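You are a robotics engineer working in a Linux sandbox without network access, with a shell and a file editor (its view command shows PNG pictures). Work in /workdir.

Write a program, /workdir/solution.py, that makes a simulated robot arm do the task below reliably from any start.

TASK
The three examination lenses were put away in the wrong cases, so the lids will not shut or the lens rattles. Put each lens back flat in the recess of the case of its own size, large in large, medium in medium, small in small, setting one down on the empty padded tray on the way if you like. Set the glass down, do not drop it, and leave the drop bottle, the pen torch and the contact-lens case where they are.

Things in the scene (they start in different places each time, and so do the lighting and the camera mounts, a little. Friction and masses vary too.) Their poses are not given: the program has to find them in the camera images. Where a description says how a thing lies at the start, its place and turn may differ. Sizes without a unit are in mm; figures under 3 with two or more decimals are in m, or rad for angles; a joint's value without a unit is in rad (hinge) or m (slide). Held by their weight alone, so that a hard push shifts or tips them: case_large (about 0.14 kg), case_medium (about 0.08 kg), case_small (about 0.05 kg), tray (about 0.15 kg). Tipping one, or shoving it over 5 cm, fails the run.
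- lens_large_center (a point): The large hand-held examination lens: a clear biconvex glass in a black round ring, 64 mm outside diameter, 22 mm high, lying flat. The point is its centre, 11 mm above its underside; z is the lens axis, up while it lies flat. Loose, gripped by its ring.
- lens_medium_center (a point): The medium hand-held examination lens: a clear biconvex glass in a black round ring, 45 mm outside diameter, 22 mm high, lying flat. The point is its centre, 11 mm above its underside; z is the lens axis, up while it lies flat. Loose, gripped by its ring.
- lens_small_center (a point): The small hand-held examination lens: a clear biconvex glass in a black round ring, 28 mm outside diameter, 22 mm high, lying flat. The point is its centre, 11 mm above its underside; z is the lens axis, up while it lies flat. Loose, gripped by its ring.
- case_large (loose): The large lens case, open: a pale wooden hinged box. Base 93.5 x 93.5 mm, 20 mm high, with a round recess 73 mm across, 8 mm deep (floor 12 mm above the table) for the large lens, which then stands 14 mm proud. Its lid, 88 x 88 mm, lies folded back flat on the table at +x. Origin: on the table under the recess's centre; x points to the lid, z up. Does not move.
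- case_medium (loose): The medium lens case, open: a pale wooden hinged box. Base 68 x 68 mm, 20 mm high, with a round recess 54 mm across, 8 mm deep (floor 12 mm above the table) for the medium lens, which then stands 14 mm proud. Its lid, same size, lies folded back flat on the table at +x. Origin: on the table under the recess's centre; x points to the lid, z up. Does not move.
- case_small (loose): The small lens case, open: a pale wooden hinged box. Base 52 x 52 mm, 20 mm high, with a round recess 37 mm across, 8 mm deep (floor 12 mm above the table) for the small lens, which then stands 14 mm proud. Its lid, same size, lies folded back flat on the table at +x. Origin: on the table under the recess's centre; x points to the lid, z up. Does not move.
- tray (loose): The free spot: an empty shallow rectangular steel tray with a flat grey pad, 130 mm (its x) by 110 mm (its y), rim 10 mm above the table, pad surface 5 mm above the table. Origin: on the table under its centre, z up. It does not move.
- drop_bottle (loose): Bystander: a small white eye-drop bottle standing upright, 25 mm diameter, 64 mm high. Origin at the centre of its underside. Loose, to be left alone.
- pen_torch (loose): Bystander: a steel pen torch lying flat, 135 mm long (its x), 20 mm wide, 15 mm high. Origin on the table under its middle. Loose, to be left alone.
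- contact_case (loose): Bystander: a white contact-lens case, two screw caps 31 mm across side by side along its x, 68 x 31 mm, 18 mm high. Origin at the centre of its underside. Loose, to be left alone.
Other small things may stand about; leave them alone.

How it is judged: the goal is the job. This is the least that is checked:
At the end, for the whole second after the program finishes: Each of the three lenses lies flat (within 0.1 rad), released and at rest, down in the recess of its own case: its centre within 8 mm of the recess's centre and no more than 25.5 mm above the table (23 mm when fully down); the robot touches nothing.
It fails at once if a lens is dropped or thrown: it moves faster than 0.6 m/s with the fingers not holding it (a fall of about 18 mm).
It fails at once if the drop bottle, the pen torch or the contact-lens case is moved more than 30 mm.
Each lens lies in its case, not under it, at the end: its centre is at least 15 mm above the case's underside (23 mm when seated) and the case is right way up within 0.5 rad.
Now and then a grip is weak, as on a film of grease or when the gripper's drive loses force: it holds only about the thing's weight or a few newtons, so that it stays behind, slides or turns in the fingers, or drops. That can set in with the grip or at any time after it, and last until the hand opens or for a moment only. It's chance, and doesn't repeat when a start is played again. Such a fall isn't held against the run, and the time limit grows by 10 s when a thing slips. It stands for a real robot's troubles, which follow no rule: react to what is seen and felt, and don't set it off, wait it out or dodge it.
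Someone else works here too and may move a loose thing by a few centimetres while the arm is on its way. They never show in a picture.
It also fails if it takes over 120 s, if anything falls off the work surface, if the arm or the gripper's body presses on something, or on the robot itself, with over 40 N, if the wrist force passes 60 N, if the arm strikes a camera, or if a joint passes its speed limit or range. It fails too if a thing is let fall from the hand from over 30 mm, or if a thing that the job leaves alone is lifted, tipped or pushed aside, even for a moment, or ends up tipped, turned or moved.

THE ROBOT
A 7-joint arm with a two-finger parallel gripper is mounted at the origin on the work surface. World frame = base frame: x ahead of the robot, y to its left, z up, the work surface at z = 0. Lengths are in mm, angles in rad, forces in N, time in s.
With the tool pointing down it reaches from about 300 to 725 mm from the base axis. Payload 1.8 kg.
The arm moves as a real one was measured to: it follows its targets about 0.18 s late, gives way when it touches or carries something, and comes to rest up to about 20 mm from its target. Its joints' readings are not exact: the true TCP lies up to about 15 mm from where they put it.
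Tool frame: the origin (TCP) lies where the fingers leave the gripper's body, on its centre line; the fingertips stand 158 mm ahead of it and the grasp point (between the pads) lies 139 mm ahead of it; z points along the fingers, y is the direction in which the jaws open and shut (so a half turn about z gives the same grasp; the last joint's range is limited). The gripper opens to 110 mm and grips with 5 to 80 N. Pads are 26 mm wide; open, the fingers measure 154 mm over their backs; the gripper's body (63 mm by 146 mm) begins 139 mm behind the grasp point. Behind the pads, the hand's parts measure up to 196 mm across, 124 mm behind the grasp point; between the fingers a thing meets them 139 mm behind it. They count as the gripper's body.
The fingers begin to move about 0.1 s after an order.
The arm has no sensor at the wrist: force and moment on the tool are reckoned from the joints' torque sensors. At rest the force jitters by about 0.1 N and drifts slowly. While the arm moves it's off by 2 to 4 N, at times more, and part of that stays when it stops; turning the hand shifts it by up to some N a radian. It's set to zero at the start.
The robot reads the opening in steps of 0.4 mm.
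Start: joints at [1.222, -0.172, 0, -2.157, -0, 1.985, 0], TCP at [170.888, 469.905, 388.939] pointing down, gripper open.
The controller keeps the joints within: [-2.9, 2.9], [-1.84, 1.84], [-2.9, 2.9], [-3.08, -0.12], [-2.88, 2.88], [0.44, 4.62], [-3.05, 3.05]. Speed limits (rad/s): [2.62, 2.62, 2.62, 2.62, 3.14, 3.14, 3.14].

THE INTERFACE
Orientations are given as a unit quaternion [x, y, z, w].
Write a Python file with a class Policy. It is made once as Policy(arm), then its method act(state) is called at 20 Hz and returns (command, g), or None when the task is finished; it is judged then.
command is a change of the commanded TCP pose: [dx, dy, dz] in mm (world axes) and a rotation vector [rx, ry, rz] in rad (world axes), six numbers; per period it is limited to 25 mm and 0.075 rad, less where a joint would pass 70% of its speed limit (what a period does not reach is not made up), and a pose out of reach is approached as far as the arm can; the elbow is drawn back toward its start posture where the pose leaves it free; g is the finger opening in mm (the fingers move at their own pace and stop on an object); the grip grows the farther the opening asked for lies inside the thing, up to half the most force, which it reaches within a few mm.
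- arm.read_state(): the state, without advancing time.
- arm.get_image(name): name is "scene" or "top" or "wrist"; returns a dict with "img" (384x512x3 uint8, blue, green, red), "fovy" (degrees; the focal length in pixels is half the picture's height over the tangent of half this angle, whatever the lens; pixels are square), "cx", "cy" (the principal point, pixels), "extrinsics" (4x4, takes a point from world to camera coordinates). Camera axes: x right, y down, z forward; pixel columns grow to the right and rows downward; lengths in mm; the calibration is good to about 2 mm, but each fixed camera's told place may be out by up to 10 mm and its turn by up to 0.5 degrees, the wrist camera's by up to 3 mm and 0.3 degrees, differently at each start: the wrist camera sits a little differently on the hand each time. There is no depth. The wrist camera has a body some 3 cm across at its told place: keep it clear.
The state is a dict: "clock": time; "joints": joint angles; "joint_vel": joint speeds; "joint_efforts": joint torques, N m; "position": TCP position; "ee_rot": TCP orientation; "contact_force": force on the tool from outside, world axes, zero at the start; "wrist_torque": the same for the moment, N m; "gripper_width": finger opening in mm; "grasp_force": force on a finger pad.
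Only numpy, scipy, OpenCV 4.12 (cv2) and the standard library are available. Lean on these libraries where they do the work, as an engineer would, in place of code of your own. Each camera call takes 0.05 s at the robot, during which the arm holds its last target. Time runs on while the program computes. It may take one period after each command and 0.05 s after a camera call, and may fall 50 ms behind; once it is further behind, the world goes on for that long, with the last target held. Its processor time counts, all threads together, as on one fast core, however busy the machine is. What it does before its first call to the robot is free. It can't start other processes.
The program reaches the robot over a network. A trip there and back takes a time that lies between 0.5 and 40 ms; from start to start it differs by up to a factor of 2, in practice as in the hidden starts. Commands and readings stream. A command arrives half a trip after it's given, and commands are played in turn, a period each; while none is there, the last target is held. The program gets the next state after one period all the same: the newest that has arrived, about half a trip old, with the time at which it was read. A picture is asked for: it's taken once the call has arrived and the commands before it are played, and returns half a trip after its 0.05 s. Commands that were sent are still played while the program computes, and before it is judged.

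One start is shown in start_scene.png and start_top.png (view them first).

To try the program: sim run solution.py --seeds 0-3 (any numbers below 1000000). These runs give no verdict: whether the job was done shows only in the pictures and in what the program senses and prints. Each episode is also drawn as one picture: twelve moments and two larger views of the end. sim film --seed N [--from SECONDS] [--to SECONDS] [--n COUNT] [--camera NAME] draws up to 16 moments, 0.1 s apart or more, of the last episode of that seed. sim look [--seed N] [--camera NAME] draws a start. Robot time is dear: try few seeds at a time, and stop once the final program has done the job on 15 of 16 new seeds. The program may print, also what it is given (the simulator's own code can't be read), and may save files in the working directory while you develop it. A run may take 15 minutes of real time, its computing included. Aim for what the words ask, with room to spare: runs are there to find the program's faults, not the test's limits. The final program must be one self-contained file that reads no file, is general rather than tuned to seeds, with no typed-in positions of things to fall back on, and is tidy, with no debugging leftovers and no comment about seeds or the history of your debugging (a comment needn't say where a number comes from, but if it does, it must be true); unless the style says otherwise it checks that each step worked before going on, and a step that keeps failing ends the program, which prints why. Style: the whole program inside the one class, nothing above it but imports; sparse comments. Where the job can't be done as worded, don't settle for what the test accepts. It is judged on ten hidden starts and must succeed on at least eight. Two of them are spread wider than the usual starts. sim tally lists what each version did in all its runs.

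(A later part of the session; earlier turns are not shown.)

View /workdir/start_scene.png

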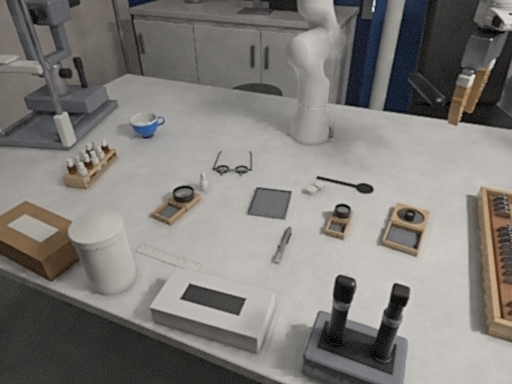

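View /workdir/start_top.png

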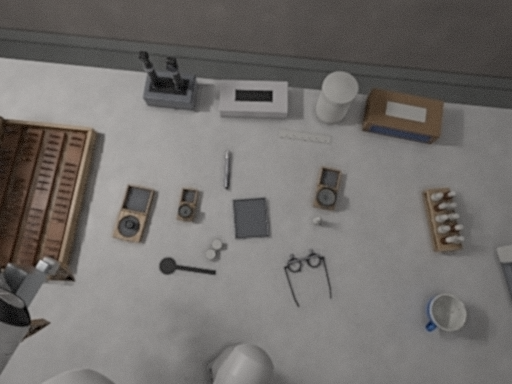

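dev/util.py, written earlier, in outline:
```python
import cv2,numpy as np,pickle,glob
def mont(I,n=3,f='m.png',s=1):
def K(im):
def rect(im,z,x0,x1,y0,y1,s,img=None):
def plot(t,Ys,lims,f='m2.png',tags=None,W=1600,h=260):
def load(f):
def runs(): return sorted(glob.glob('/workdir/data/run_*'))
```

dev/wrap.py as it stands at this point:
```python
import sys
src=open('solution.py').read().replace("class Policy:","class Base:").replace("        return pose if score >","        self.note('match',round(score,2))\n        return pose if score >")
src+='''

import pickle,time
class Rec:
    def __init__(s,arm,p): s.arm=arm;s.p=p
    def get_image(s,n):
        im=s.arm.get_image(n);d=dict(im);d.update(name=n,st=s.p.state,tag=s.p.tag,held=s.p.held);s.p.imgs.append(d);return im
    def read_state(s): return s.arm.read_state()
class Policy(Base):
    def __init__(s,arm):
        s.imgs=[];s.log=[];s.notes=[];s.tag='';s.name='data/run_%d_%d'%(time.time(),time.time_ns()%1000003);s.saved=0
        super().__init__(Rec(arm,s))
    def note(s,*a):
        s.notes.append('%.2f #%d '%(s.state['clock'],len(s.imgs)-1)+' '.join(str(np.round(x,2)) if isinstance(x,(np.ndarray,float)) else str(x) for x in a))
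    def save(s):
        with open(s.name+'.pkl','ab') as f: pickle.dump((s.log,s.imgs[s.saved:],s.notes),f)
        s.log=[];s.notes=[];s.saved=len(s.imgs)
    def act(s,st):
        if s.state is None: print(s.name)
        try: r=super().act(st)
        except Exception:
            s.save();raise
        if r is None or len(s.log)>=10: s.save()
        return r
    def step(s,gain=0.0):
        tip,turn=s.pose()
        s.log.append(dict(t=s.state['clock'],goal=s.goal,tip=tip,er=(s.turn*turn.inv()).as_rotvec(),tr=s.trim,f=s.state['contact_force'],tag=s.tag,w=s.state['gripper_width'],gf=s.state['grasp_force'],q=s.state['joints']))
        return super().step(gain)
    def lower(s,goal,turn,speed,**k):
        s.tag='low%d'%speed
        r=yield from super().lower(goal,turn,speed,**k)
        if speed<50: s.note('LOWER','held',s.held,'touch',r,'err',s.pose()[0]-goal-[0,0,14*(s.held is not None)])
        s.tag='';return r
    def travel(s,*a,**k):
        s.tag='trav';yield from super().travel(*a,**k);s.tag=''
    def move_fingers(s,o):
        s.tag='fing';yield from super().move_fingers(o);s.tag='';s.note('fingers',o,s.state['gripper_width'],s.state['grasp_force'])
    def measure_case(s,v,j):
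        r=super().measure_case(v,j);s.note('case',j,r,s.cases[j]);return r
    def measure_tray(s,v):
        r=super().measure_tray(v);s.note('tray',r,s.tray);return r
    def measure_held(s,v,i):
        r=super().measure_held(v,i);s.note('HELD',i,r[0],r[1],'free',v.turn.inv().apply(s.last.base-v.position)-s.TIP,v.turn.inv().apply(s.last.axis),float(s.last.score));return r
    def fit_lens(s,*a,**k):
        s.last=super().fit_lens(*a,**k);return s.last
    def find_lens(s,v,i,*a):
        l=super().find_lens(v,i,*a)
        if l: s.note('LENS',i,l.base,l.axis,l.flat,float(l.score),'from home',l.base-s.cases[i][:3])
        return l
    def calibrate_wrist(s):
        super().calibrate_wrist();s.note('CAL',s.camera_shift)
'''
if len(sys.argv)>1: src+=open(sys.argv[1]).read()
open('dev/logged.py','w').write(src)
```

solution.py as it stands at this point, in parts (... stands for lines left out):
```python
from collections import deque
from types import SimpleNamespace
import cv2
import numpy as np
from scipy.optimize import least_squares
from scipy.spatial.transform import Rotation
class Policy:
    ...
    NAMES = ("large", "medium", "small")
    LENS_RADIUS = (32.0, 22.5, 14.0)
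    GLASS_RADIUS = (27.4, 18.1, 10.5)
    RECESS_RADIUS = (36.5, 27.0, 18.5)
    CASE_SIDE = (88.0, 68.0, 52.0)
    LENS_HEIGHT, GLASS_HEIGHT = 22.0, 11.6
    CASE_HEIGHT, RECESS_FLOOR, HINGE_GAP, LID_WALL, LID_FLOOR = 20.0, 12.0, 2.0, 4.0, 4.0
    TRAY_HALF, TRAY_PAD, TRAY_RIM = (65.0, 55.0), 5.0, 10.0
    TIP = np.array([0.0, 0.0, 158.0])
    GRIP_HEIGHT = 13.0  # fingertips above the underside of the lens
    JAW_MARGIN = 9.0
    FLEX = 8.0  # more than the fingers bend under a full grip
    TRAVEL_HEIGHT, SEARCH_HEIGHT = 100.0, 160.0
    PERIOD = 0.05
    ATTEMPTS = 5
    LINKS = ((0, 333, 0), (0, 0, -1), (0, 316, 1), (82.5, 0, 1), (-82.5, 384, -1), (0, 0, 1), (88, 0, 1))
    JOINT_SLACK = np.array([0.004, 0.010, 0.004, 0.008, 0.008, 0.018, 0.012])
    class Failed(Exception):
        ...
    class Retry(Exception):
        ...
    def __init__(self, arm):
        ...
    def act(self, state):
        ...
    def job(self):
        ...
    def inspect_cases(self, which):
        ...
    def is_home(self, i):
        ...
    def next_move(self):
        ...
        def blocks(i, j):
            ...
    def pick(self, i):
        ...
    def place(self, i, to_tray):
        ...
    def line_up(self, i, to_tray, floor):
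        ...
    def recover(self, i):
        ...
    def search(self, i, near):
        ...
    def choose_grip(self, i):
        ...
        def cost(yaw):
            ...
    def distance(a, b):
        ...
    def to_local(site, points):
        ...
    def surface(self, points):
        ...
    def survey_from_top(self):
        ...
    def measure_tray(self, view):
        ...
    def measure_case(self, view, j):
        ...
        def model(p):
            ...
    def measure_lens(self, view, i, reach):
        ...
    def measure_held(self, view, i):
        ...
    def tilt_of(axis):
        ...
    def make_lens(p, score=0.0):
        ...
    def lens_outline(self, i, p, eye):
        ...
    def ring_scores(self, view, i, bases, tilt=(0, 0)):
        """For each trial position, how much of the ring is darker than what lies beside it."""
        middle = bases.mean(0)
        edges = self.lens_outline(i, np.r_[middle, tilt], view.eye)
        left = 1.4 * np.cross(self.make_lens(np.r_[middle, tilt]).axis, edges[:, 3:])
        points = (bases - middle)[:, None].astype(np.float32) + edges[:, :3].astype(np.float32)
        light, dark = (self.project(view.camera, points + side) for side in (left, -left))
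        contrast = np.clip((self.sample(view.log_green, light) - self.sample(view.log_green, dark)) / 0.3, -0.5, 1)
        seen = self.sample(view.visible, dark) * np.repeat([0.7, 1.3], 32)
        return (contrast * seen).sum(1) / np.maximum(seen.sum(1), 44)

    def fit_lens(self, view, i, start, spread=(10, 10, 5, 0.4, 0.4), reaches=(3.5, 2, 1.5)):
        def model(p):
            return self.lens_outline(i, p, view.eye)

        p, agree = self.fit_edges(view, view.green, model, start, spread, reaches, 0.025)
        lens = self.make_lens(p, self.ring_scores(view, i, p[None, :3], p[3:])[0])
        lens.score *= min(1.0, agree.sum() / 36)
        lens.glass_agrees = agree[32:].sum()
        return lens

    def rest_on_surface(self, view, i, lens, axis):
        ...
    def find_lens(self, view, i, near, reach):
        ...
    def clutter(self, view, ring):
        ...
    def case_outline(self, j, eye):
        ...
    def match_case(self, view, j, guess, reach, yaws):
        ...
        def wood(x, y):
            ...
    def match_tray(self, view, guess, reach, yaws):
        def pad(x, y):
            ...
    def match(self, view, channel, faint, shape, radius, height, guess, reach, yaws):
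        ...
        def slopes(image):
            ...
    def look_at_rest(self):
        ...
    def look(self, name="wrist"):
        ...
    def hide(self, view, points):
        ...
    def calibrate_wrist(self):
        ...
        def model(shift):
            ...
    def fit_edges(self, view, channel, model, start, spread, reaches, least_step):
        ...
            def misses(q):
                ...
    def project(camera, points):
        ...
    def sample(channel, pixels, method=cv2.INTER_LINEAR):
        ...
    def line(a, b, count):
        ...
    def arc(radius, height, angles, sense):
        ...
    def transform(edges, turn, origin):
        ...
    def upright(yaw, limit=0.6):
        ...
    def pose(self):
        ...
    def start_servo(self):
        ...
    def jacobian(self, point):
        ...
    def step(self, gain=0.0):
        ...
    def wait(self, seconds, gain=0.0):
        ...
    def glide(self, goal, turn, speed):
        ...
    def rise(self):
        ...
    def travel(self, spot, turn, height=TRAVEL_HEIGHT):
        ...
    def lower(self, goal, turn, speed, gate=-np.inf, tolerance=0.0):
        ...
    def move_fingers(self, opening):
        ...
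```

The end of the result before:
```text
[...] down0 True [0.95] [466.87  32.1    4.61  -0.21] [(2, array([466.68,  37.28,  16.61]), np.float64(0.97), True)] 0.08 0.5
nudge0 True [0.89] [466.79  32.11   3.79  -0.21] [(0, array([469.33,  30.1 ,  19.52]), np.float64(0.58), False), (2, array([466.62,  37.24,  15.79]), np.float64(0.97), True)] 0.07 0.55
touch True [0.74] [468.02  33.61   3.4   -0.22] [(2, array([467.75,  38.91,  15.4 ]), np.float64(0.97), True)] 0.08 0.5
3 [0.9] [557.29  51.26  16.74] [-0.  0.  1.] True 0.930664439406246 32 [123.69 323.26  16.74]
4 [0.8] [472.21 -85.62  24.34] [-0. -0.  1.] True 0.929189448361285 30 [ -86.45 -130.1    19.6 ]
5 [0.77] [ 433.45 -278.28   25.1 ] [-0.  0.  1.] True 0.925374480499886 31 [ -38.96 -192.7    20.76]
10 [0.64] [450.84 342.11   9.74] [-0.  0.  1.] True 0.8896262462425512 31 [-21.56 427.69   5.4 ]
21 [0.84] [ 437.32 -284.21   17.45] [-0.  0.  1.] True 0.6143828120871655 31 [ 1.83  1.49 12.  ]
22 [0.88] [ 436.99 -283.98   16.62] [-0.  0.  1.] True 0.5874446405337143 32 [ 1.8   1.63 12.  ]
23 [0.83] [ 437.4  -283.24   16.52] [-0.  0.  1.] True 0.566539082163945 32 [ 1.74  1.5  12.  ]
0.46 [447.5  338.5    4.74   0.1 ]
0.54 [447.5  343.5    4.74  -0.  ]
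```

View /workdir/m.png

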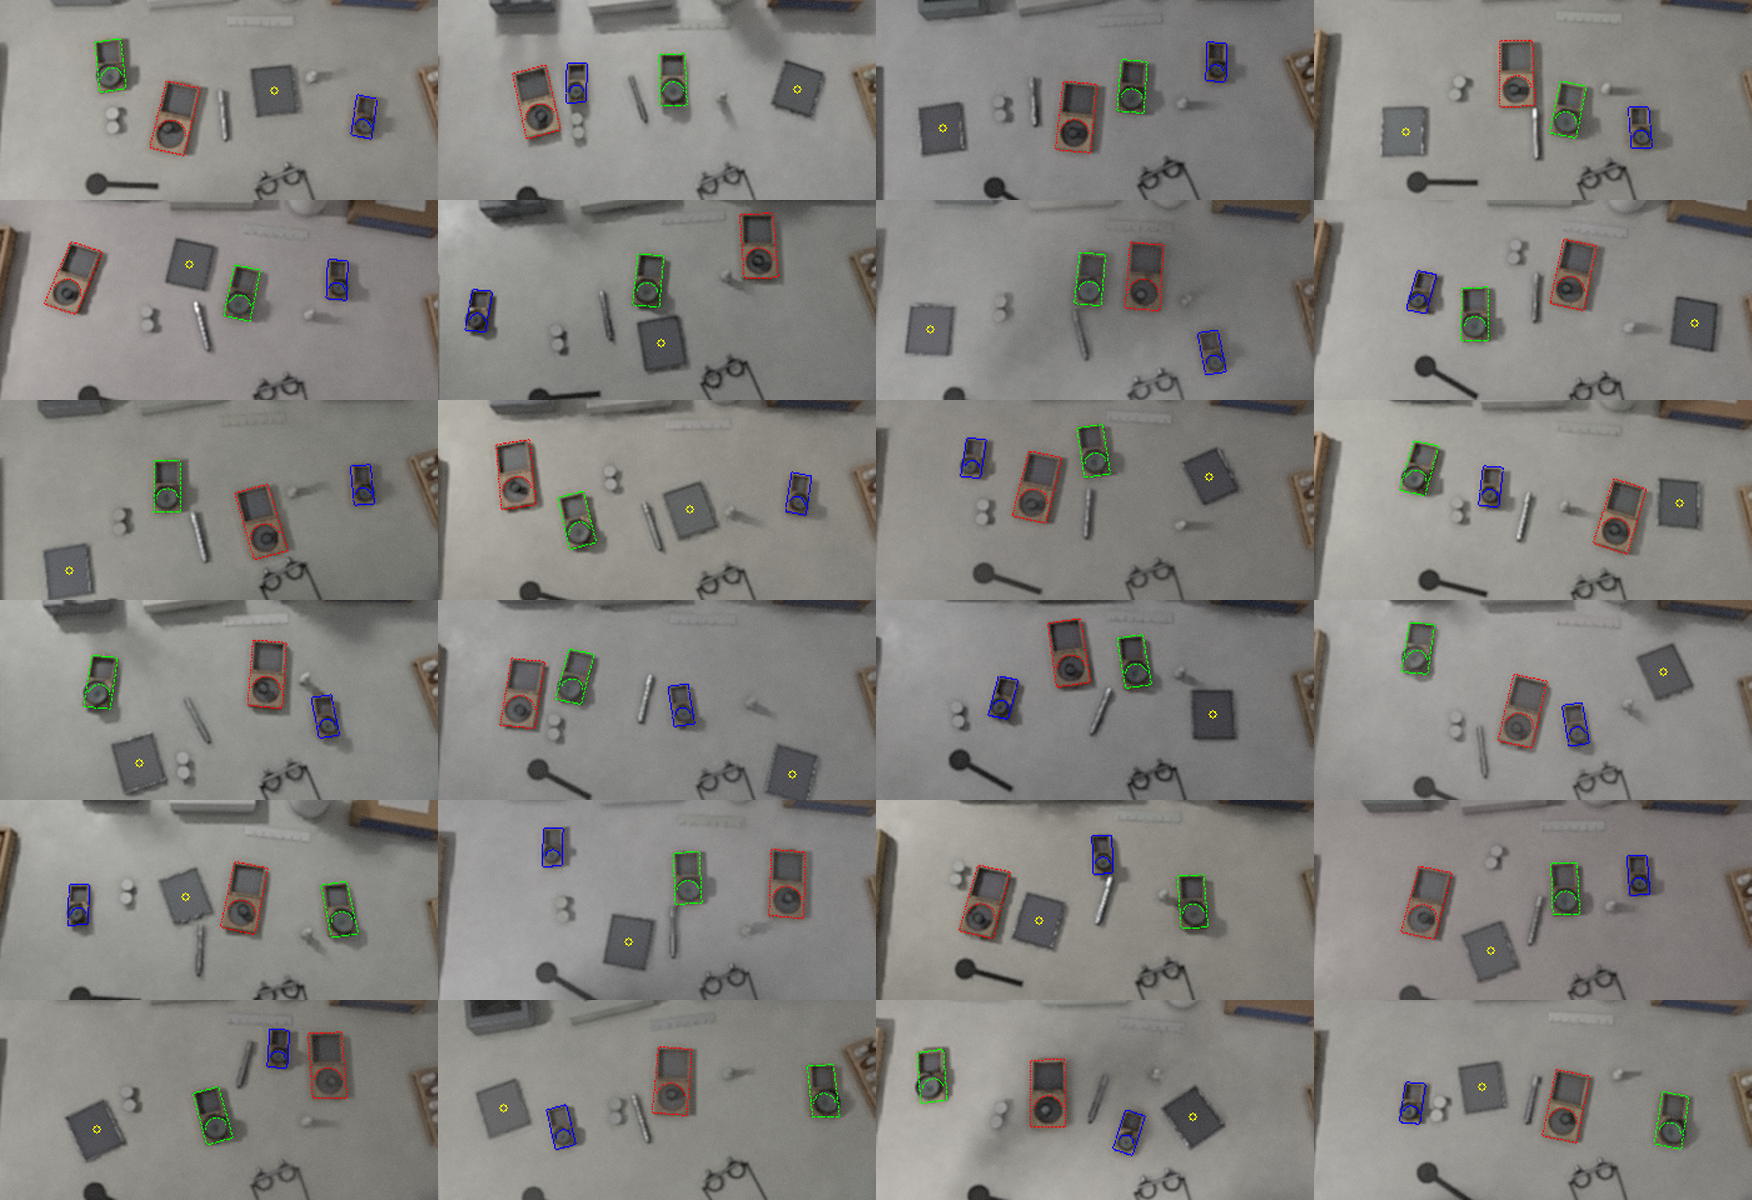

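```bash
cd /workdir; python3 - <<'E'
s=open('solution.py').read()
s=s.replace("np.repeat([0.7, 1.3], 32)","np.repeat([0.4, 1.6], 32)")
s=s.replace('''        lens.score *= min(1.0, agree.sum() / 36)
        lens.glass_agrees = agree[32:].sum()
''','''        lens.glass_agrees = agree[32:].sum()
        lens.score *= min(1.0, lens.glass_agrees / 24)
''')
open('solution.py','w').write(s)
E
cat > dev/show.py <<'E'
import sys;sys.path.insert(0,'dev')
from util import *
import re
n=int(sys.argv[1]);pat=sys.argv[2] if len(sys.argv)>2 else '.'
for f in runs()[-n:]:
    L,I,N=load(f);print(f);print('\n'.join(x for x in N if re.search(pat,x)))
E
sed -i 's/^import pickle,time$/import pickle,time\nnp.set_printoptions(suppress=True)/' dev/wrap.py; python3 dev/wrap.py; sim run dev/logged.py --seeds 3-4; python3 dev/show.py 2 'LOWER|HELD|LENS|CAL|tray';python3 -c "
import sys;sys.path.insert(0,'dev')
from util import *
L,I,N=load(runs()[-1]);trace(L,8,42)"
```

View /workdir/m2.png

```text
seed 3: ran (71.75 s, 3.67 s of it while the program computed)
  peaks (forces smoothed over 0.04 s; joint_speed as a share of its limit): {'wrist_N': 6.09, 'joint_speed': 0.39}
  printed:
    data/run_1799216122_602559
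    33.5 s, small lens: it slipped out of the fingers
    40.8 s, small lens: it had moved
    50.7 s, small lens: the hand could not be lined up with it
    61.6 s, small lens: it had moved
    70.0 s, small lens: it had moved
    Stopped: the small lens failed 5 times, last: it had moved
seed 4: ran (80.64 s, 3.73 s of it while the program computed)
  peaks (forces smoothed over 0.04 s; joint_speed as a share of its limit): {'wrist_N': 4.43, 'joint_speed': 0.49}
  printed:
    data/run_1799216122_541143
    50.9 s, small lens: it did not go down into the recess
    58.9 s, small lens: the hand could not be lined up with it
    65.3 s, small lens: the hand could not be lined up with it
    72.3 s, small lens: the hand could not be lined up with it
    79.3 s, small lens: the hand could not be lined up with it
    Stopped: the small lens failed 5 times, last: the hand could not be lined up with it
seed 3 drawn, picture: /workdir/pics/film_6_3.png
seed 4 drawn, picture: /workdir/pics/film_6_4.png
2 run
/workdir/data/run_1799216122_541143.pkl
0.00 #1 CAL [1.99 0.   1.41]
3.60 #3 LENS 2 [541.76 395.12  16.75] [-0. -0.  1.] True 0.95 from home [-55.04 702.32  16.75]
7.08 #4 LENS 0 [547.02 -59.9   22.37] [ 0. -0.  1.] True 0.96 from home [   0.34 -458.31   17.61]
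9.63 #5 LENS 1 [ 608.91 -324.03   23.65] [0. 0. 1.] True 0.95 from home [  60.08 -263.43   21.28]
11.13 #6 LENS 1 [ 608.69 -324.27   23.41] [0. 0. 1.] True 0.94 from home [  59.86 -263.67   21.04]
12.28 #7 LENS 1 [ 608.64 -323.75   22.63] [0. 0. 1.] True 0.96 from home [  59.82 -263.14   20.26]
14.43 #7 LOWER held None touch False err [-0.02  0.07  0.37]
18.28 #8 HELD 1 [ 0.72  0.21 11.19] [ 0.  0. -1.] free [ 0.93  0.26 10.62] [ 0.02 -0.01 -1.  ] 0.99
18.28 #8 tray True [656.6   73.2    2.37  -0.05]
19.50 #9 HELD 1 [ 0.72  0.23 11.19] [ 0.  0. -1.] free [ 0.89  0.27 10.73] [ 0.01 -0.01 -1.  ] 0.98
19.50 #9 tray True [656.6   73.2    2.37  -0.15]
21.27 #10 HELD 1 [ 0.64  0.24 11.19] [ 0.  0. -1.] free [ 0.89  0.3  10.51] [ 0.02 -0.01 -1.  ] 1.0
21.27 #10 tray True [654.1   78.2    2.37  -0.15]
23.19 #10 LOWER held 1 touch True err [ 0.73 -0.05 -0.06]
25.34 #11 tray True [654.1   75.7    2.37  -0.15]
25.34 #11 LENS 1 [656.07  76.43   7.37] [-0. -0.  1.] True 0.93 from home [107.25 137.03   5.  ]
27.71 #12 LENS 2 [542.27 394.68  17.71] [-0. -0.  1.] True 0.91 from home [-67.32 717.92  15.08]
29.42 #13 LENS 2 [541.46 395.34  16.57] [-0. -0.  1.] True 0.96 from home [-68.13 718.58  13.94]
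31.40 #13 LOWER held None touch False err [ 0.17 -0.    0.68]
36.70 #14 HELD 2 [-0.45  0.14 11.34] [ 0.  0. -1.] free [-0.91  0.03 12.55] [-0. -0. -1.] 0.74
37.82 #15 HELD 2 [-0.44  0.31 11.34] [ 0.  0. -1.] free [-0.73  0.24 12.08] [-0.   -0.01 -1.  ] 0.72
40.39 #15 LOWER held 2 touch True err [ 0.43  0.78 -7.28]
50.88 #20 LENS 2 [ 571.33 -642.49  -10.7 ] [0.04 0.23 0.97] False 0.63 from home [ -37.27 -346.25    2.73]
52.88 #21 LENS 2 [ 581.33 -653.36  -11.88] [0.02 0.13 0.99] False 0.75 from home [ -27.27 -357.12    1.55]
54.23 #22 LENS 2 [ 584.44 -639.5   -12.15] [0.11 0.01 0.99] False 0.7 from home [ -24.16 -343.26    1.29]
55.64 #23 LENS 2 [ 572.57 -639.21  -12.64] [-0.02  0.07  1.  ] False 0.63 from home [ -36.04 -342.97    0.8 ]
56.97 #24 LENS 2 [ 584.28 -635.24  -11.73] [-0.13 -0.07  0.99] False 0.69 from home [ -24.32 -339.01    1.71]
58.19 #25 LENS 2 [ 591.8 -627.6  -12.2] [-0.11  0.03  0.99] False 0.88 from home [ -16.8  -331.36    1.24]
59.59 #26 LENS 2 [ 586.89 -628.56  -12.39] [-0.07  0.05  1.  ] False 0.75 from home [ -21.71 -332.33    1.04]
60.42 #27 LENS 2 [ 581.47 -636.92  -12.15] [ 0.09 -0.06  0.99] False 0.76 from home [ -27.13 -340.68    1.28]
61.79 #28 LENS 2 [ 528.76 -641.08  -12.61] [0.06 0.04 1.  ] False 0.73 from home [ -79.84 -344.84    0.82]
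63.21 #29 LENS 2 [ 590.59 -623.8   -12.25] [-0.1   0.    0.99] False 0.93 from home [ -18.02 -327.56    1.19]
64.58 #30 LENS 2 [ 587.34 -638.39  -13.43] [ 0. -0.  1.] True 0.81 from home [ -21.26 -342.15    0.  ]
65.97 #31 LENS 2 [ 584.02 -633.76  -11.27] [0.02 0.19 0.98] False 0.82 from home [ -24.58 -337.52    2.17]
67.31 #32 LENS 2 [ 579.39 -654.35  -11.59] [0.08 0.14 0.99] False 0.77 from home [ -29.22 -358.12    1.85]
68.48 #33 LENS 2 [ 536.03 -648.68  -13.43] [0. 0. 1.] True 0.71 from home [ -72.58 -352.44    0.  ]
69.81 #34 LENS 2 [ 595.18 -623.42  -12.02] [-0.1   0.07  0.99] False 0.9 from home [ -13.43 -327.18    1.41]
71.42 #35 LENS 2 [ 542.19 -646.09  -13.43] [0. 0. 1.] True 0.68 from home [ -66.41 -349.86    0.  ]
72.94 #36 LENS 2 [ 593.6  -624.16  -12.04] [-0.08  0.09  0.99] False 0.88 from home [ -15.   -327.92    1.39]
74.50 #37 LENS 2 [ 541.08 -646.35  -13.43] [0. 0. 1.] True 0.69 from home [ -67.53 -350.12    0.  ]
75.97 #38 LENS 2 [ 592.87 -630.53  -11.46] [-0.07  0.16  0.99] False 0.83 from home [ -15.73 -334.29    1.97]
77.37 #39 LENS 2 [ 588.26 -644.04  -13.43] [0. 0. 1.] True 0.53 from home [ -20.35 -347.8     0.  ]
78.68 #40 LENS 2 [ 585.64 -632.72  -11.8 ] [-0.07  0.12  0.99] False 0.82 from home [ -22.96 -336.49    1.64]
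/workdir/data/run_1799216122_602559.pkl
0.00 #1 CAL [ 1.76 -0.16 -2.09]
3.88 #3 LENS 2 [557.18  51.24  16.9 ] [-0.  0.  1.] True 0.96 from home [123.58 323.24  16.9 ]
6.14 #4 LENS 0 [472.11 -85.77  24.41] [ 0. -0.  1.] True 0.98 from home [ -86.43 -130.03   19.51]
8.40 #5 LENS 1 [ 433.17 -278.36   24.81] [-0.  0.  1.] True 0.97 from home [ -39.19 -192.72   20.39]
9.50 #6 LENS 1 [ 432.96 -278.41   24.44] [-0.  0.  1.] True 0.96 from home [ -39.39 -192.77   20.03]
10.72 #7 LENS 1 [ 432.4  -277.75   22.11] [ 0. -0.  1.] True 0.97 from home [ -39.96 -192.11   17.7 ]
12.89 #7 LOWER held None touch False err [ 0.31 -0.01  0.76]
17.59 #8 HELD 1 [ 0.54  0.38 11.63] [ 0.  0. -1.] free [ 0.5   0.37 11.72] [ 0.02 -0.01 -1.  ] 1.0
17.59 #8 tray True [447.5 338.5   4.9   0.1]
18.96 #9 HELD 1 [ 0.53  0.39 11.63] [ 0.  0. -1.] free [ 0.49  0.38 11.72] [ 0.02 -0.01 -1.  ] 0.99
18.96 #9 tray True [447.5 343.5   4.9  -0. ]
21.23 #9 LOWER held 1 touch True err [ 2.13  1.66 -2.47]
23.27 #10 tray True [447.5 341.    4.9  -0. ]
23.27 #10 LENS 1 [451.87 343.97   9.9 ] [-0. -0.  1.] True 0.95 from home [-20.49 429.61   5.49]
25.65 #11 LENS 2 [557.28  51.15  16.68] [-0.  0.  1.] True 0.95 from home [123.24 328.77  14.57]
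27.34 #12 LENS 2 [557.03  51.93  16.23] [-0.  0.  1.] True 0.98 from home [122.99 329.55  14.11]
29.32 #12 LOWER held None touch False err [-0.08  0.49  0.26]
33.12 #13 HELD 2 [ 0.47  0.48 11.14] [ 0.  0. -1.] free [-0.09  0.35 12.63] [ 0.   -0.02 -1.  ] 0.57
37.26 #15 LENS 2 [ 319.12 -160.12    2.69] [0. 0. 1.] True 0.56 from home [-112.33  119.32    0.  ]
40.80 #17 LENS 2 [ 325.95 -155.82   23.57] [ 0. -0.  1.] True 0.68 from home [-105.5   123.62   20.88]
42.56 #18 LENS 2 [ 347.75 -210.37   21.28] [-0.  0.  1.] True 0.67 from home [-83.7   69.07  18.59]
44.09 #19 LENS 2 [ 342.81 -213.11    3.8 ] [ 0.08 -0.06  1.  ] False 0.65 from home [-88.63  66.33   1.11]
46.42 #20 LENS 2 [ 322.36 -157.5     5.52] [-0.06 -0.24  0.97] False 0.72 from home [-109.08  121.94    2.83]
47.76 #21 LENS 2 [ 319.93 -158.14    4.62] [-0.17 -0.02  0.99] False 0.57 from home [-111.52  121.3     1.93]
49.24 #22 LENS 2 [ 320.57 -154.36    5.71] [-0.07  0.09  0.99] False 0.55 from home [-110.88  125.08    3.02]
51.96 #23 LENS 2 [ 344.3  -209.78    3.99] [-0.11 -0.    0.99] False 0.57 from home [-87.14  69.65   1.3 ]
55.55 #24 LENS 2 [ 321.42 -150.22    5.03] [-0.02 -0.05  1.  ] False 0.58 from home [-110.03  129.21    2.34]
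61.58 #26 LENS 2 [ 321.64 -154.23    4.94] [ 0.04 -0.01  1.  ] False 0.66 from home [-109.8   125.21    2.25]
63.62 #27 LENS 2 [ 344.58 -213.68    4.91] [-0.14  0.14  0.98] False 0.62 from home [-86.87  65.76   2.22]
70.03 #29 LENS 2 [ 346.91 -216.94   21.88] [0. 0. 1.] True 0.56 from home [-85.42  62.79  22.73]
```

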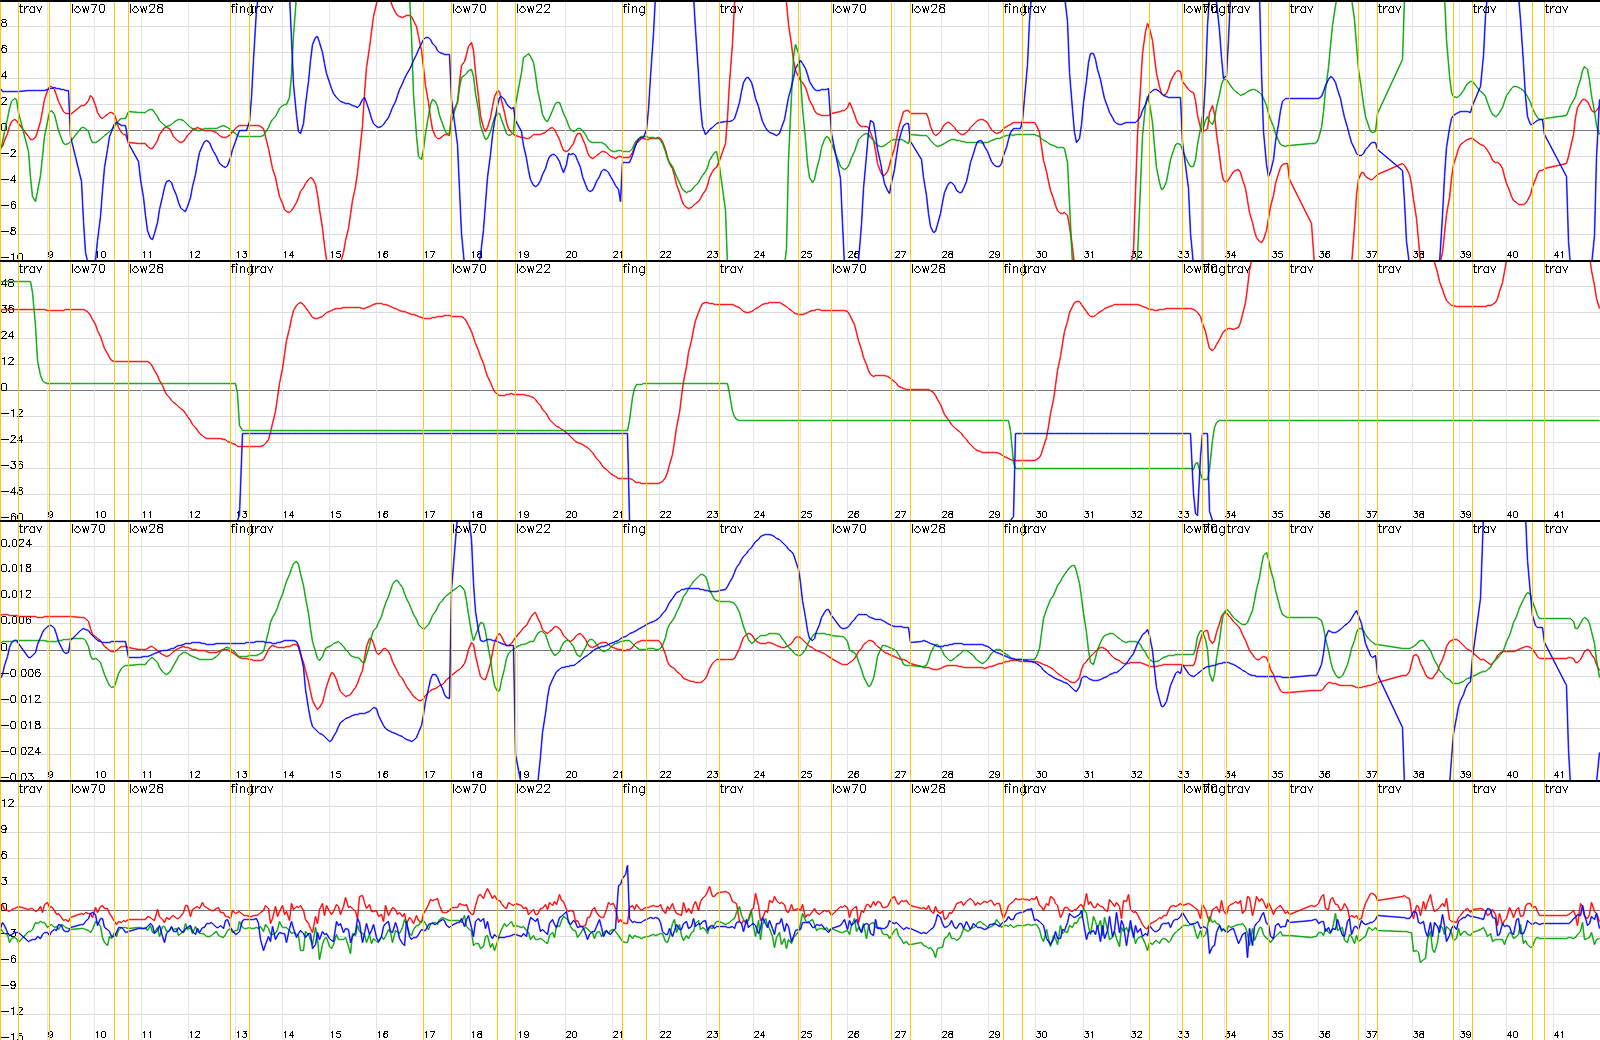

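```bash
cd /workdir; python3 -c "
import sys;sys.path.insert(0,'dev')
from util import *
np.set_printoptions(suppress=True,precision=1)
L,I,N=load(runs()[-2]);A=[I[k]['img'] for k in (14,15,16,17,20,25)]
print('\n'.join(n for n in N if 36<float(n.split()[0])<53))
for l in L:
  if 38.6<l['t']<41.2: print(round(l['t'],2),l['goal'],l['tip'],l['f'],round(l['w'],1),round(l['gf'],1))
L,I,N=load(runs()[-1]);A+=[I[k]['img'] for k in (13,14,15,16,17,18)]
mont(A,3)
for l in L:
  if 33<l['t']<34: print(round(l['t'],2),l['goal'],l['tip'],l['f'],round(l['w'],1),round(l['gf'],1))
"; sim film --seed 3 --from 33.1 --to 34.6 --n 16 --camera wrist
```

View /workdir/m.png

```text
36.70 #14 HELD 2 [-0.45  0.14 11.34] [ 0.  0. -1.] free [-0.91  0.03 12.55] [-0. -0. -1.] 0.74
36.70 #14 match 0.69
36.70 #14 case 2 True [ 609.36 -324.02    3.46   -0.02]
37.82 #15 HELD 2 [-0.44  0.31 11.34] [ 0.  0. -1.] free [-0.73  0.24 12.08] [-0.   -0.01 -1.  ] 0.72
37.82 #15 match 0.62
37.82 #15 case 2 True [ 609.47 -323.22    2.94   -0.01]
40.39 #15 LOWER held 2 touch True err [ 0.43  0.78 -7.28]
40.84 #15 fingers 46.0 42.34 54.91
42.49 #16 match 0.27
42.49 #16 case 2 False [ 609.47 -323.22    2.94   -0.01]
43.86 #17 match 0.38
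43.86 #17 case 2 True [ 608.6  -296.24  -13.43   -0.  ]
45.88 #18 match 0.33
45.88 #18 case 2 False [ 608.6  -296.24  -13.43   -0.  ]
48.04 #19 match 0.48
48.04 #19 case 1 False [548.83 -60.61   2.37  -0.17]
50.88 #20 LENS 2 [ 571.33 -642.49  -10.7 ] [0.04 0.23 0.97] False 0.63 from home [ -37.27 -346.25    2.73]
52.88 #21 LENS 2 [ 581.33 -653.36  -11.88] [0.02 0.13 0.99] False 0.75 from home [ -27.27 -357.12    1.55]
38.64 [ 609.9 -322.9   48.9] [ 608.3 -321.7   52.7] [2.2 5.4 0.8] 25.3 5.9
38.69 [ 609.9 -322.9   47.8] [ 607.9 -321.6   51.3] [ 1.6  5.3 -0.3] 25.3 5.9
38.74 [ 609.9 -322.9   46.7] [ 607.9 -321.6   49.9] [ 1.3  6.  -1. ] 25.3 5.9
38.79 [ 609.9 -322.9   45.6] [ 608.1 -321.8   48.8] [ 1.2  6.6 -1.8] 25.3 5.9
38.84 [ 609.9 -322.9   44.5] [ 608.5 -321.9   47.7] [ 0.7  6.3 -1.5] 25.3 5.9
38.89 [ 609.9 -322.9   43.4] [ 608.9 -322.    46.7] [ 0.3  6.9 -2.1] 25.3 5.9
38.94 [ 609.9 -322.9   42.3] [ 609.3 -322.1   45.8] [ 0.6  6.  -2.6] 25.3 5.9
38.99 [ 609.9 -322.9   41.2] [ 609.5 -322.1   44.9] [ 0.8  5.5 -2. ] 25.3 5.9
39.04 [ 609.9 -322.9   40.1] [ 609.6 -322.1   44. ] [ 1.5  6.  -0.9] 25.3 5.9
39.09 [ 609.9 -322.9   39. ] [ 609.6 -322.1   43. ] [2.3 6.1 0.4] 25.3 5.9
39.14 [ 609.9 -322.9   37.9] [ 609.6 -322.1   41.9] [2.4 6.8 0.7] 25.3 5.9
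39.19 [ 609.9 -322.9   36.8] [ 609.6 -322.2   40.8] [1.6 6.1 0.5] 25.3 5.9
39.24 [ 609.9 -322.9   35.7] [ 609.5 -322.3   39.6] [0.8 5.8 0.6] 25.3 5.9
39.29 [ 609.9 -322.9   34.6] [ 609.5 -322.4   38.4] [1.  5.4 0.2] 25.3 5.9
39.34 [ 609.9 -322.9   33.5] [ 609.5 -322.5   37.2] [ 0.9  5.7 -0.5] 25.3 5.9
39.39 [ 609.9 -322.9   32.4] [ 609.4 -322.6   36. ] [1.2 6.1 0.7] 25.3 5.9
39.44 [ 609.9 -322.9   31.3] [ 609.4 -322.6   34.8] [2.  6.2 0.4] 25.3 5.9
39.49 [ 609.9 -322.9   30.2] [ 609.4 -322.6   33.7] [ 1.6  6.1 -0.5] 25.3 5.9
39.54 [ 609.9 -322.9   29.1] [ 609.4 -322.6   32.6] [ 0.8  6.2 -0.7] 25.3 5.9
39.59 [ 609.9 -322.9   28. ] [ 609.5 -322.5   31.6] [ 1.9  5.6 -0.8] 25.3 5.9
39.64 [ 609.9 -322.9   26.9] [ 609.5 -322.5   30.6] [ 2.3  6.4 -0.6] 25.3 5.9
39.69 [ 609.9 -322.9   25.8] [ 609.6 -322.5   29.6] [1.6 6.  0.4] 25.3 5.9
39.74 [ 609.9 -322.9   24.7] [ 609.6 -322.5   28.5] [ 1.6  6.4 -0.1] 25.3 5.9
39.79 [ 609.9 -322.9   23.6] [ 609.8 -322.5   27.6] [1.2 6.3 0.6] 25.3 5.9
39.84 [ 609.9 -322.9   22.5] [ 609.9 -322.5   26.8] [1.6 6.1 0.5] 25.3 5.9
39.89 [ 609.9 -322.9   21.4] [ 610.  -322.5   26.1] [1.4 6.5 0.4] 25.7 5.9
39.94 [ 609.9 -322.9   20.3] [ 610.1 -322.5   25.3] [0.8 6.8 0.6] 25.7 5.9
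39.99 [ 609.9 -322.9   19.2] [ 610.1 -322.4   24.5] [1.  6.4 1.3] 25.7 6.0
40.04 [ 609.9 -322.9   18.2] [ 610.1 -322.4   23.5] [0.5 6.5 1.8] 25.7 6.0
40.09 [ 609.9 -322.9   17.3] [ 610.1 -322.4   22.4] [0.9 6.1 1.5] 25.7 6.2
40.14 [ 609.9 -322.9   16.5] [ 610.2 -322.3   21.3] [1.4 6.6 1.4] 26.1 6.5
40.19 [ 609.9 -322.9   15.9] [ 610.2 -322.3   20.3] [1.5 6.6 2.5] 26.1 6.9
40.24 [ 609.9 -322.9   15.3] [ 610.3 -322.2   19.5] [1.5 6.3 3.2] 26.5 7.3
40.29 [ 609.9 -322.9   14.9] [ 610.4 -322.1   19.1] [1.7 5.5 3.6] 26.5 7.5
40.34 [ 609.9 -322.9   14.5] [ 610.4 -322.1   19. ] [1.6 5.6 3.6] 26.5 7.3
40.39 [ 609.9 -322.9   17.5] [ 610.3 -322.1   19. ] [1.7 5.5 3.7] 26.5 7.1
40.44 [ 609.9 -322.9   17.5] [ 610.3 -322.1   19. ] [1.6 5.5 3.8] 26.8 7.0
40.49 [ 609.9 -322.9   17.5] [ 610.4 -322.1   19. ] [1.5 5.5 3.8] 26.8 7.0
40.54 [ 609.9 -322.9   17.5] [ 610.4 -322.1   19. ] [1.9 5.2 3. ] 31.0 22.0
40.59 [ 609.9 -322.9   17.5] [ 610.2 -322.2   18.9] [2.1 5.4 2.6] 37.0 58.2
40.64 [ 609.9 -322.9   17.5] [ 610.2 -322.3   18.9] [2.1 5.7 2.3] 39.7 56.8
40.69 [ 609.9 -322.9   17.5] [ 610.1 -322.5   18.8] [2.3 5.6 2.8] 42.0 56.8
40.74 [ 609.9 -322.9   17.5] [ 610.1 -322.5   18.8] [2.4 5.3 2.7] 42.3 55.2
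40.79 [ 609.9 -322.9   17.5] [ 610.1 -322.5   18.8] [2.3 5.4 2.8] 42.3 54.9
40.84 [ 609.9 -322.9   18. ] [ 610.1 -322.5   18.8] [2.4 5.3 2.9] 42.3 54.9
40.89 [ 609.9 -322.9   19.6] [ 610.  -322.5   18.8] [2.4 5.2 2.9] 42.3 54.9
40.94 [ 609.9 -322.9   22.1] [ 610.  -322.5   18.8] [2.5 5.3 3. ] 42.3 54.9
40.99 [ 609.9 -322.9   25.3] [ 610.  -322.5   18.8] [2.5 5.3 3. ] 42.3 54.9
41.04 [ 609.9 -322.9   29.3] [ 610.  -322.5   18.8] [2.5 5.3 3.1] 42.3 55.0
41.09 [ 609.9 -322.9   33.9] [ 610.1 -322.5   18.9] [2.5 5.2 1.4] 42.3 54.7
41.14 [ 609.9 -322.9   38.9] [ 610.1 -322.6   19.1] [ 2.1  5.3 -0. ] 42.3 54.3
41.19 [ 609.9 -322.9   44.3] [ 610.3 -322.9   19.7] [ 2.   4.6 -0.7] 42.3 54.2
33.02 [ 434.  -277.6  100. ] [ 429.5 -276.6   97.5] [ 0.6 -2.3 -1.1] 23.8 40.0
33.07 [ 434.  -277.6  100. ] [ 429.6 -276.5   97.5] [ 0.7 -2.1 -0.8] 23.8 40.0
33.12 [ 433.5 -277.8   96.5] [ 429.8 -276.2   97.5] [ 0.5 -1.8 -0.3] 23.8 40.0
33.24 [ 433.5 -277.8   93. ] [ 430.4 -275.2   97.5] [ 0.7 -1.8 -1.5] 23.8 40.0
33.29 [ 433.5 -277.8   89.5] [ 430.5 -275.    97.5] [ 0.7 -1.7 -1.7] 23.8 40.0
33.34 [ 433.5 -277.8   86. ] [ 430.6 -274.9   97.4] [ 0.5 -1.7 -1.5] 23.4 12.3
33.39 [ 433.5 -277.8   82.5] [ 431.2 -275.5   96.9] [ 0.2 -2.6 -1.5] 26.1 3.0
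33.44 [ 433.5 -277.8   79.4] [ 432.4 -276.7   95.8] [ 0.  -3.3 -1.3] 26.5 2.2
33.49 [ 433.5 -277.8   76.8] [ 433.3 -277.9   93.8] [-0.9 -2.4 -2.2] 21.5 29.3
33.54 [ 433.5 -277.8   74.5] [ 433.7 -278.9   90.8] [ 0.7 -3.2 -1.9] 18.5 40.0
33.54 [ 433.7 -278.9   90.8] [ 433.7 -278.9   90.8] [ 0.7 -3.2 -1.9] 18.5 40.0
33.59 [ 433.7 -278.9   90.8] [ 433.8 -279.6   87. ] [ 0.1 -2.8 -2. ] 18.5 40.0
33.64 [ 433.7 -278.9   90.8] [ 433.6 -280.    82.8] [-0.8 -1.8 -2.2] 18.5 40.0
33.69 [ 433.7 -278.9   90.8] [ 432.3 -279.5   79.4] [-1.4 -0.7 -5. ] 23.4 4.1
33.74 [ 433.7 -278.9   90.8] [ 431.8 -279.3   78.2] [ 0.1 -1.4 -4.3] 36.7 0.0
33.79 [ 433.7 -278.9   90.8] [ 432.5 -279.8   79. ] [ 0.2 -1.2 -4.1] 42.7 0.0
33.84 [ 433.7 -278.9   90.8] [ 434.  -280.7   80.9] [ 0.4 -1.6 -2.6] 45.0 0.0
33.89 [ 433.7 -278.9   90.8] [ 435.7 -281.7   83.1] [-0.3 -1.7 -1.8] 45.7 0.0
33.94 [ 433.7 -278.9   90.8] [ 437.  -282.4   85.2] [ 1.1 -2.4 -2.3] 45.7 0.0
33.99 [ 433.7 -278.9   90.8] [ 437.6 -282.8   86.8] [-0.  -2.1 -2.2] 46.1 0.0
picture: /workdir/pics/part_1_3.png
```

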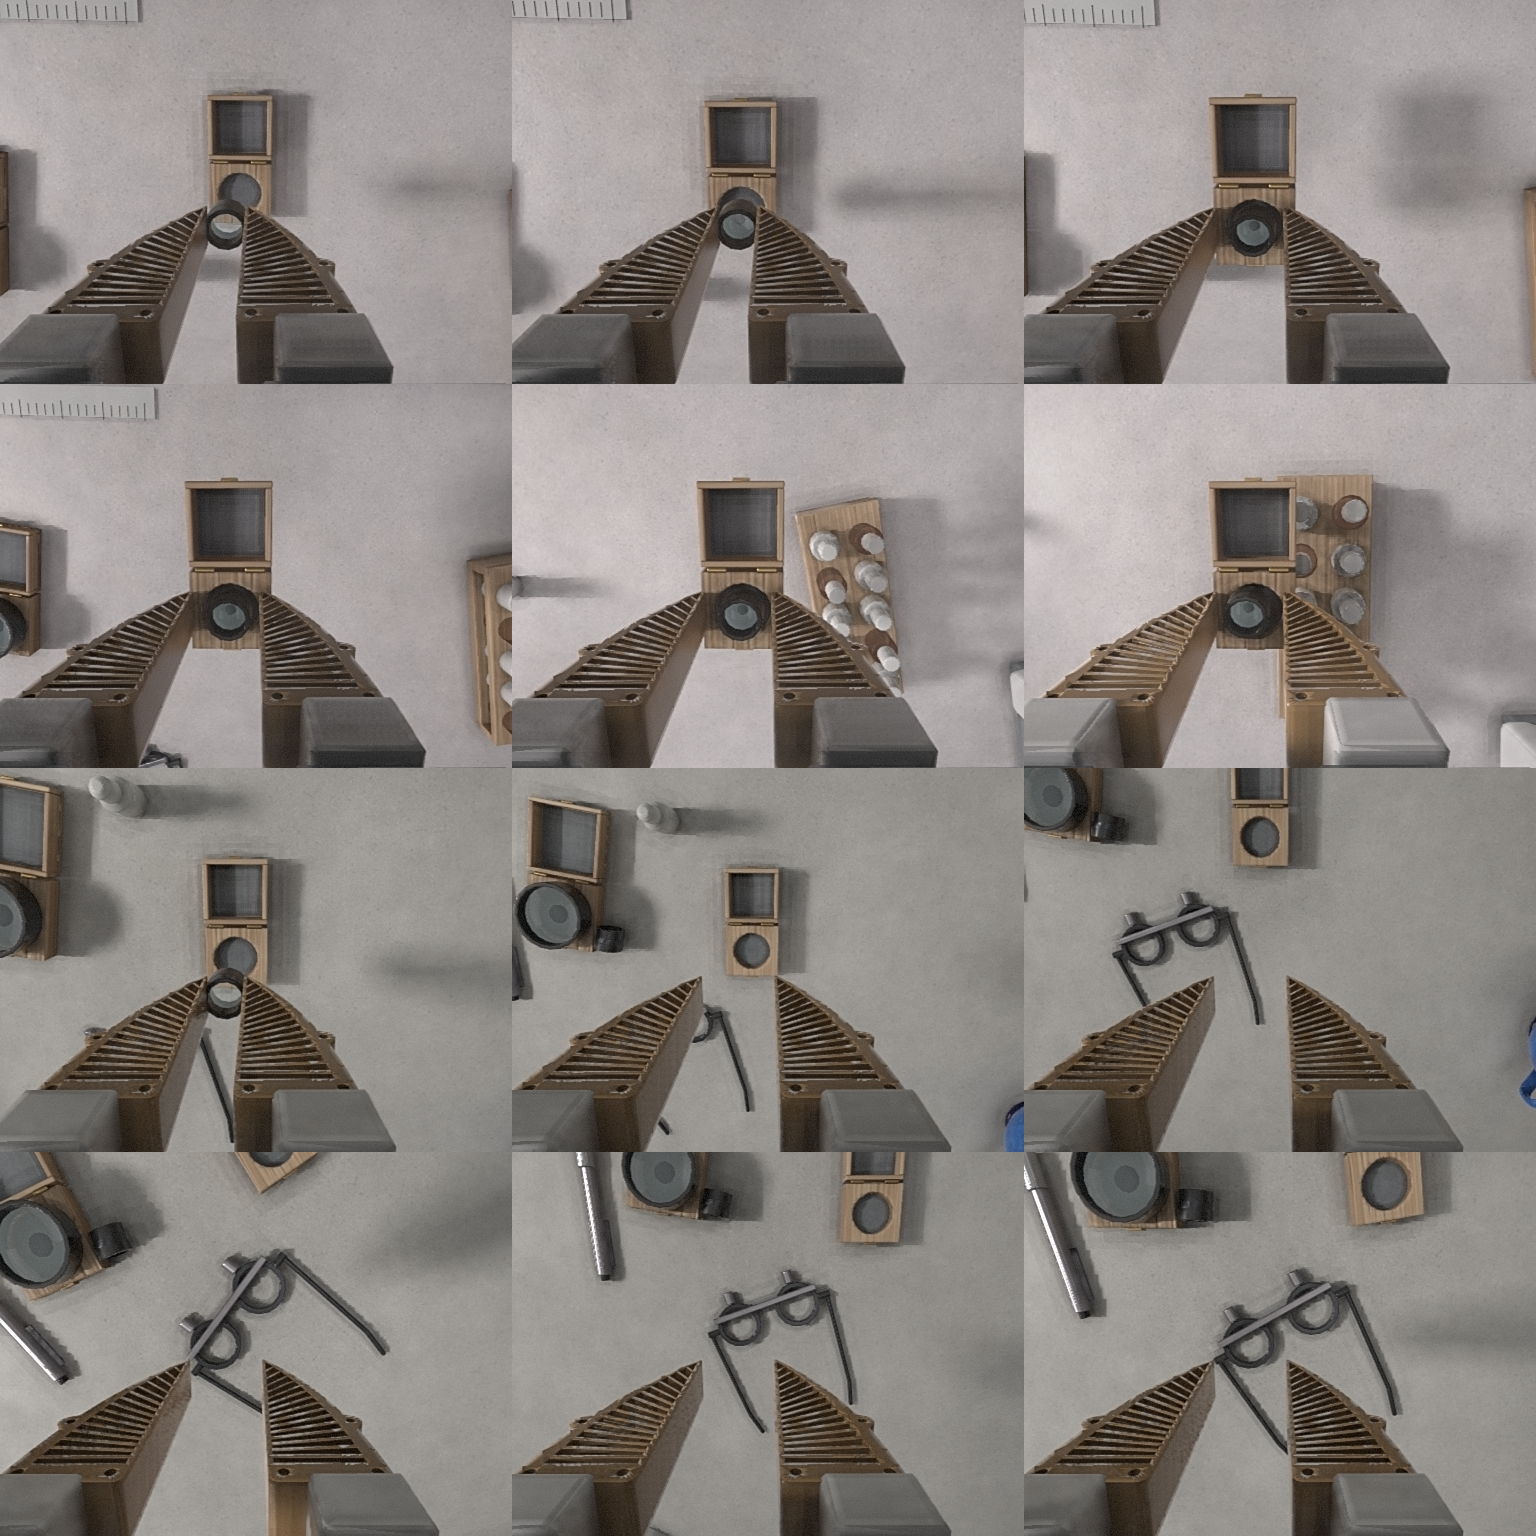

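View /workdir/pics/part_1_3.png

```bash
cd /workdir; python3 -c "
import sys;sys.path.insert(0,'dev')
from util import *
np.set_printoptions(suppress=True,precision=1)
for f in runs():
  L,I,N=load(f);last=None;print(f)
  for l in L:
    k=(round(l['gf']/3),)
    if k!=last: print(round(l['t'],2),l['tag'],l['tip'],round(l['w'],1),round(l['gf'],1))
    last=k
    if l['t']>42:break
"
```

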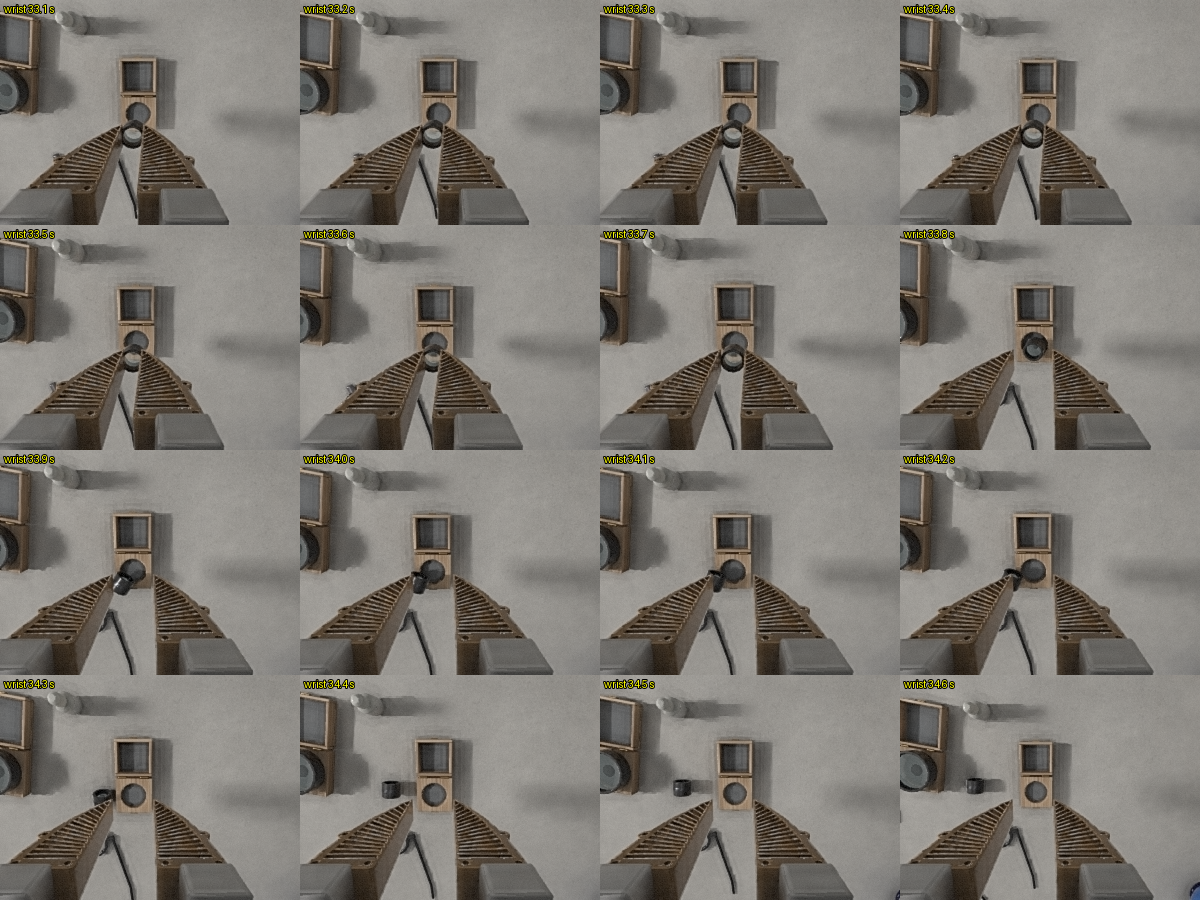

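```text
/workdir/data/run_1799215869_540877.pkl
0.0 trav [170.6 469.2 226.4] 110.4 0.0
11.0 fing [ 433.  -277.7   31.5] 41.6 40.0
18.58 fing [448.7 343.7  16.7] 46.5 0.0
25.26 fing [556.1  53.4  23.3] 24.2 40.0
25.56 fing [556.   53.5  23.3] 29.1 0.0
31.1 fing [556.3  52.6  22.9] 24.2 40.0
31.4 fing [556.3  52.6  22.9] 29.1 0.0
36.4 fing [557.1  51.4  24.9] 24.2 40.0
36.7 fing [557.1  51.5  24.9] 29.1 0.0
/workdir/data/run_1799216122_541143.pkl
0.0 trav [170.6 469.2 226.4] 110.4 0.0
14.63 fing [ 608.1 -323.4   33.9] 43.5 2.8
14.68 fing [ 608.1 -323.4   33.8] 41.6 40.0
23.34 fing [654.4  78.6  18.4] 46.5 0.0
31.6 fing [541.2 395.1  28. ] 26.5 1.8
31.65 fing [541.2 395.1  27.9] 23.8 40.0
34.55 trav [584.5  -0.5 100.2] 24.2 9.8
34.6 trav [584.3 -18.2 100.4] 25.3 6.4
40.54 fing [ 610.4 -322.1   19. ] 31.0 22.0
40.59 fing [ 610.2 -322.2   18.9] 37.0 58.2
40.74 fing [ 610.1 -322.5   18.8] 42.3 55.2
/workdir/data/run_1799216122_602559.pkl
0.0 trav [170.6 469.2 226.4] 110.4 0.0
13.09 fing [ 432.1 -277.2   33.8] 43.5 2.5
13.14 fing [ 432.  -277.3   33.7] 41.2 40.0
21.38 fing [449.1 345.6  19. ] 46.1 0.0
29.52 fing [556.5  52.3  27.4] 26.5 1.8
29.57 fing [556.4  52.3  27.4] 23.8 40.0
33.34 low70 [ 430.6 -274.9   97.4] 23.4 12.3
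33.39 low70 [ 431.2 -275.5   96.9] 26.1 3.0
33.49 low70 [ 433.3 -277.9   93.8] 21.5 29.3
33.54 low70 [ 433.7 -278.9   90.8] 18.5 40.0
33.69 fing [ 432.3 -279.5   79.4] 23.4 4.1
33.74 fing [ 431.8 -279.3   78.2] 36.7 0.0
```

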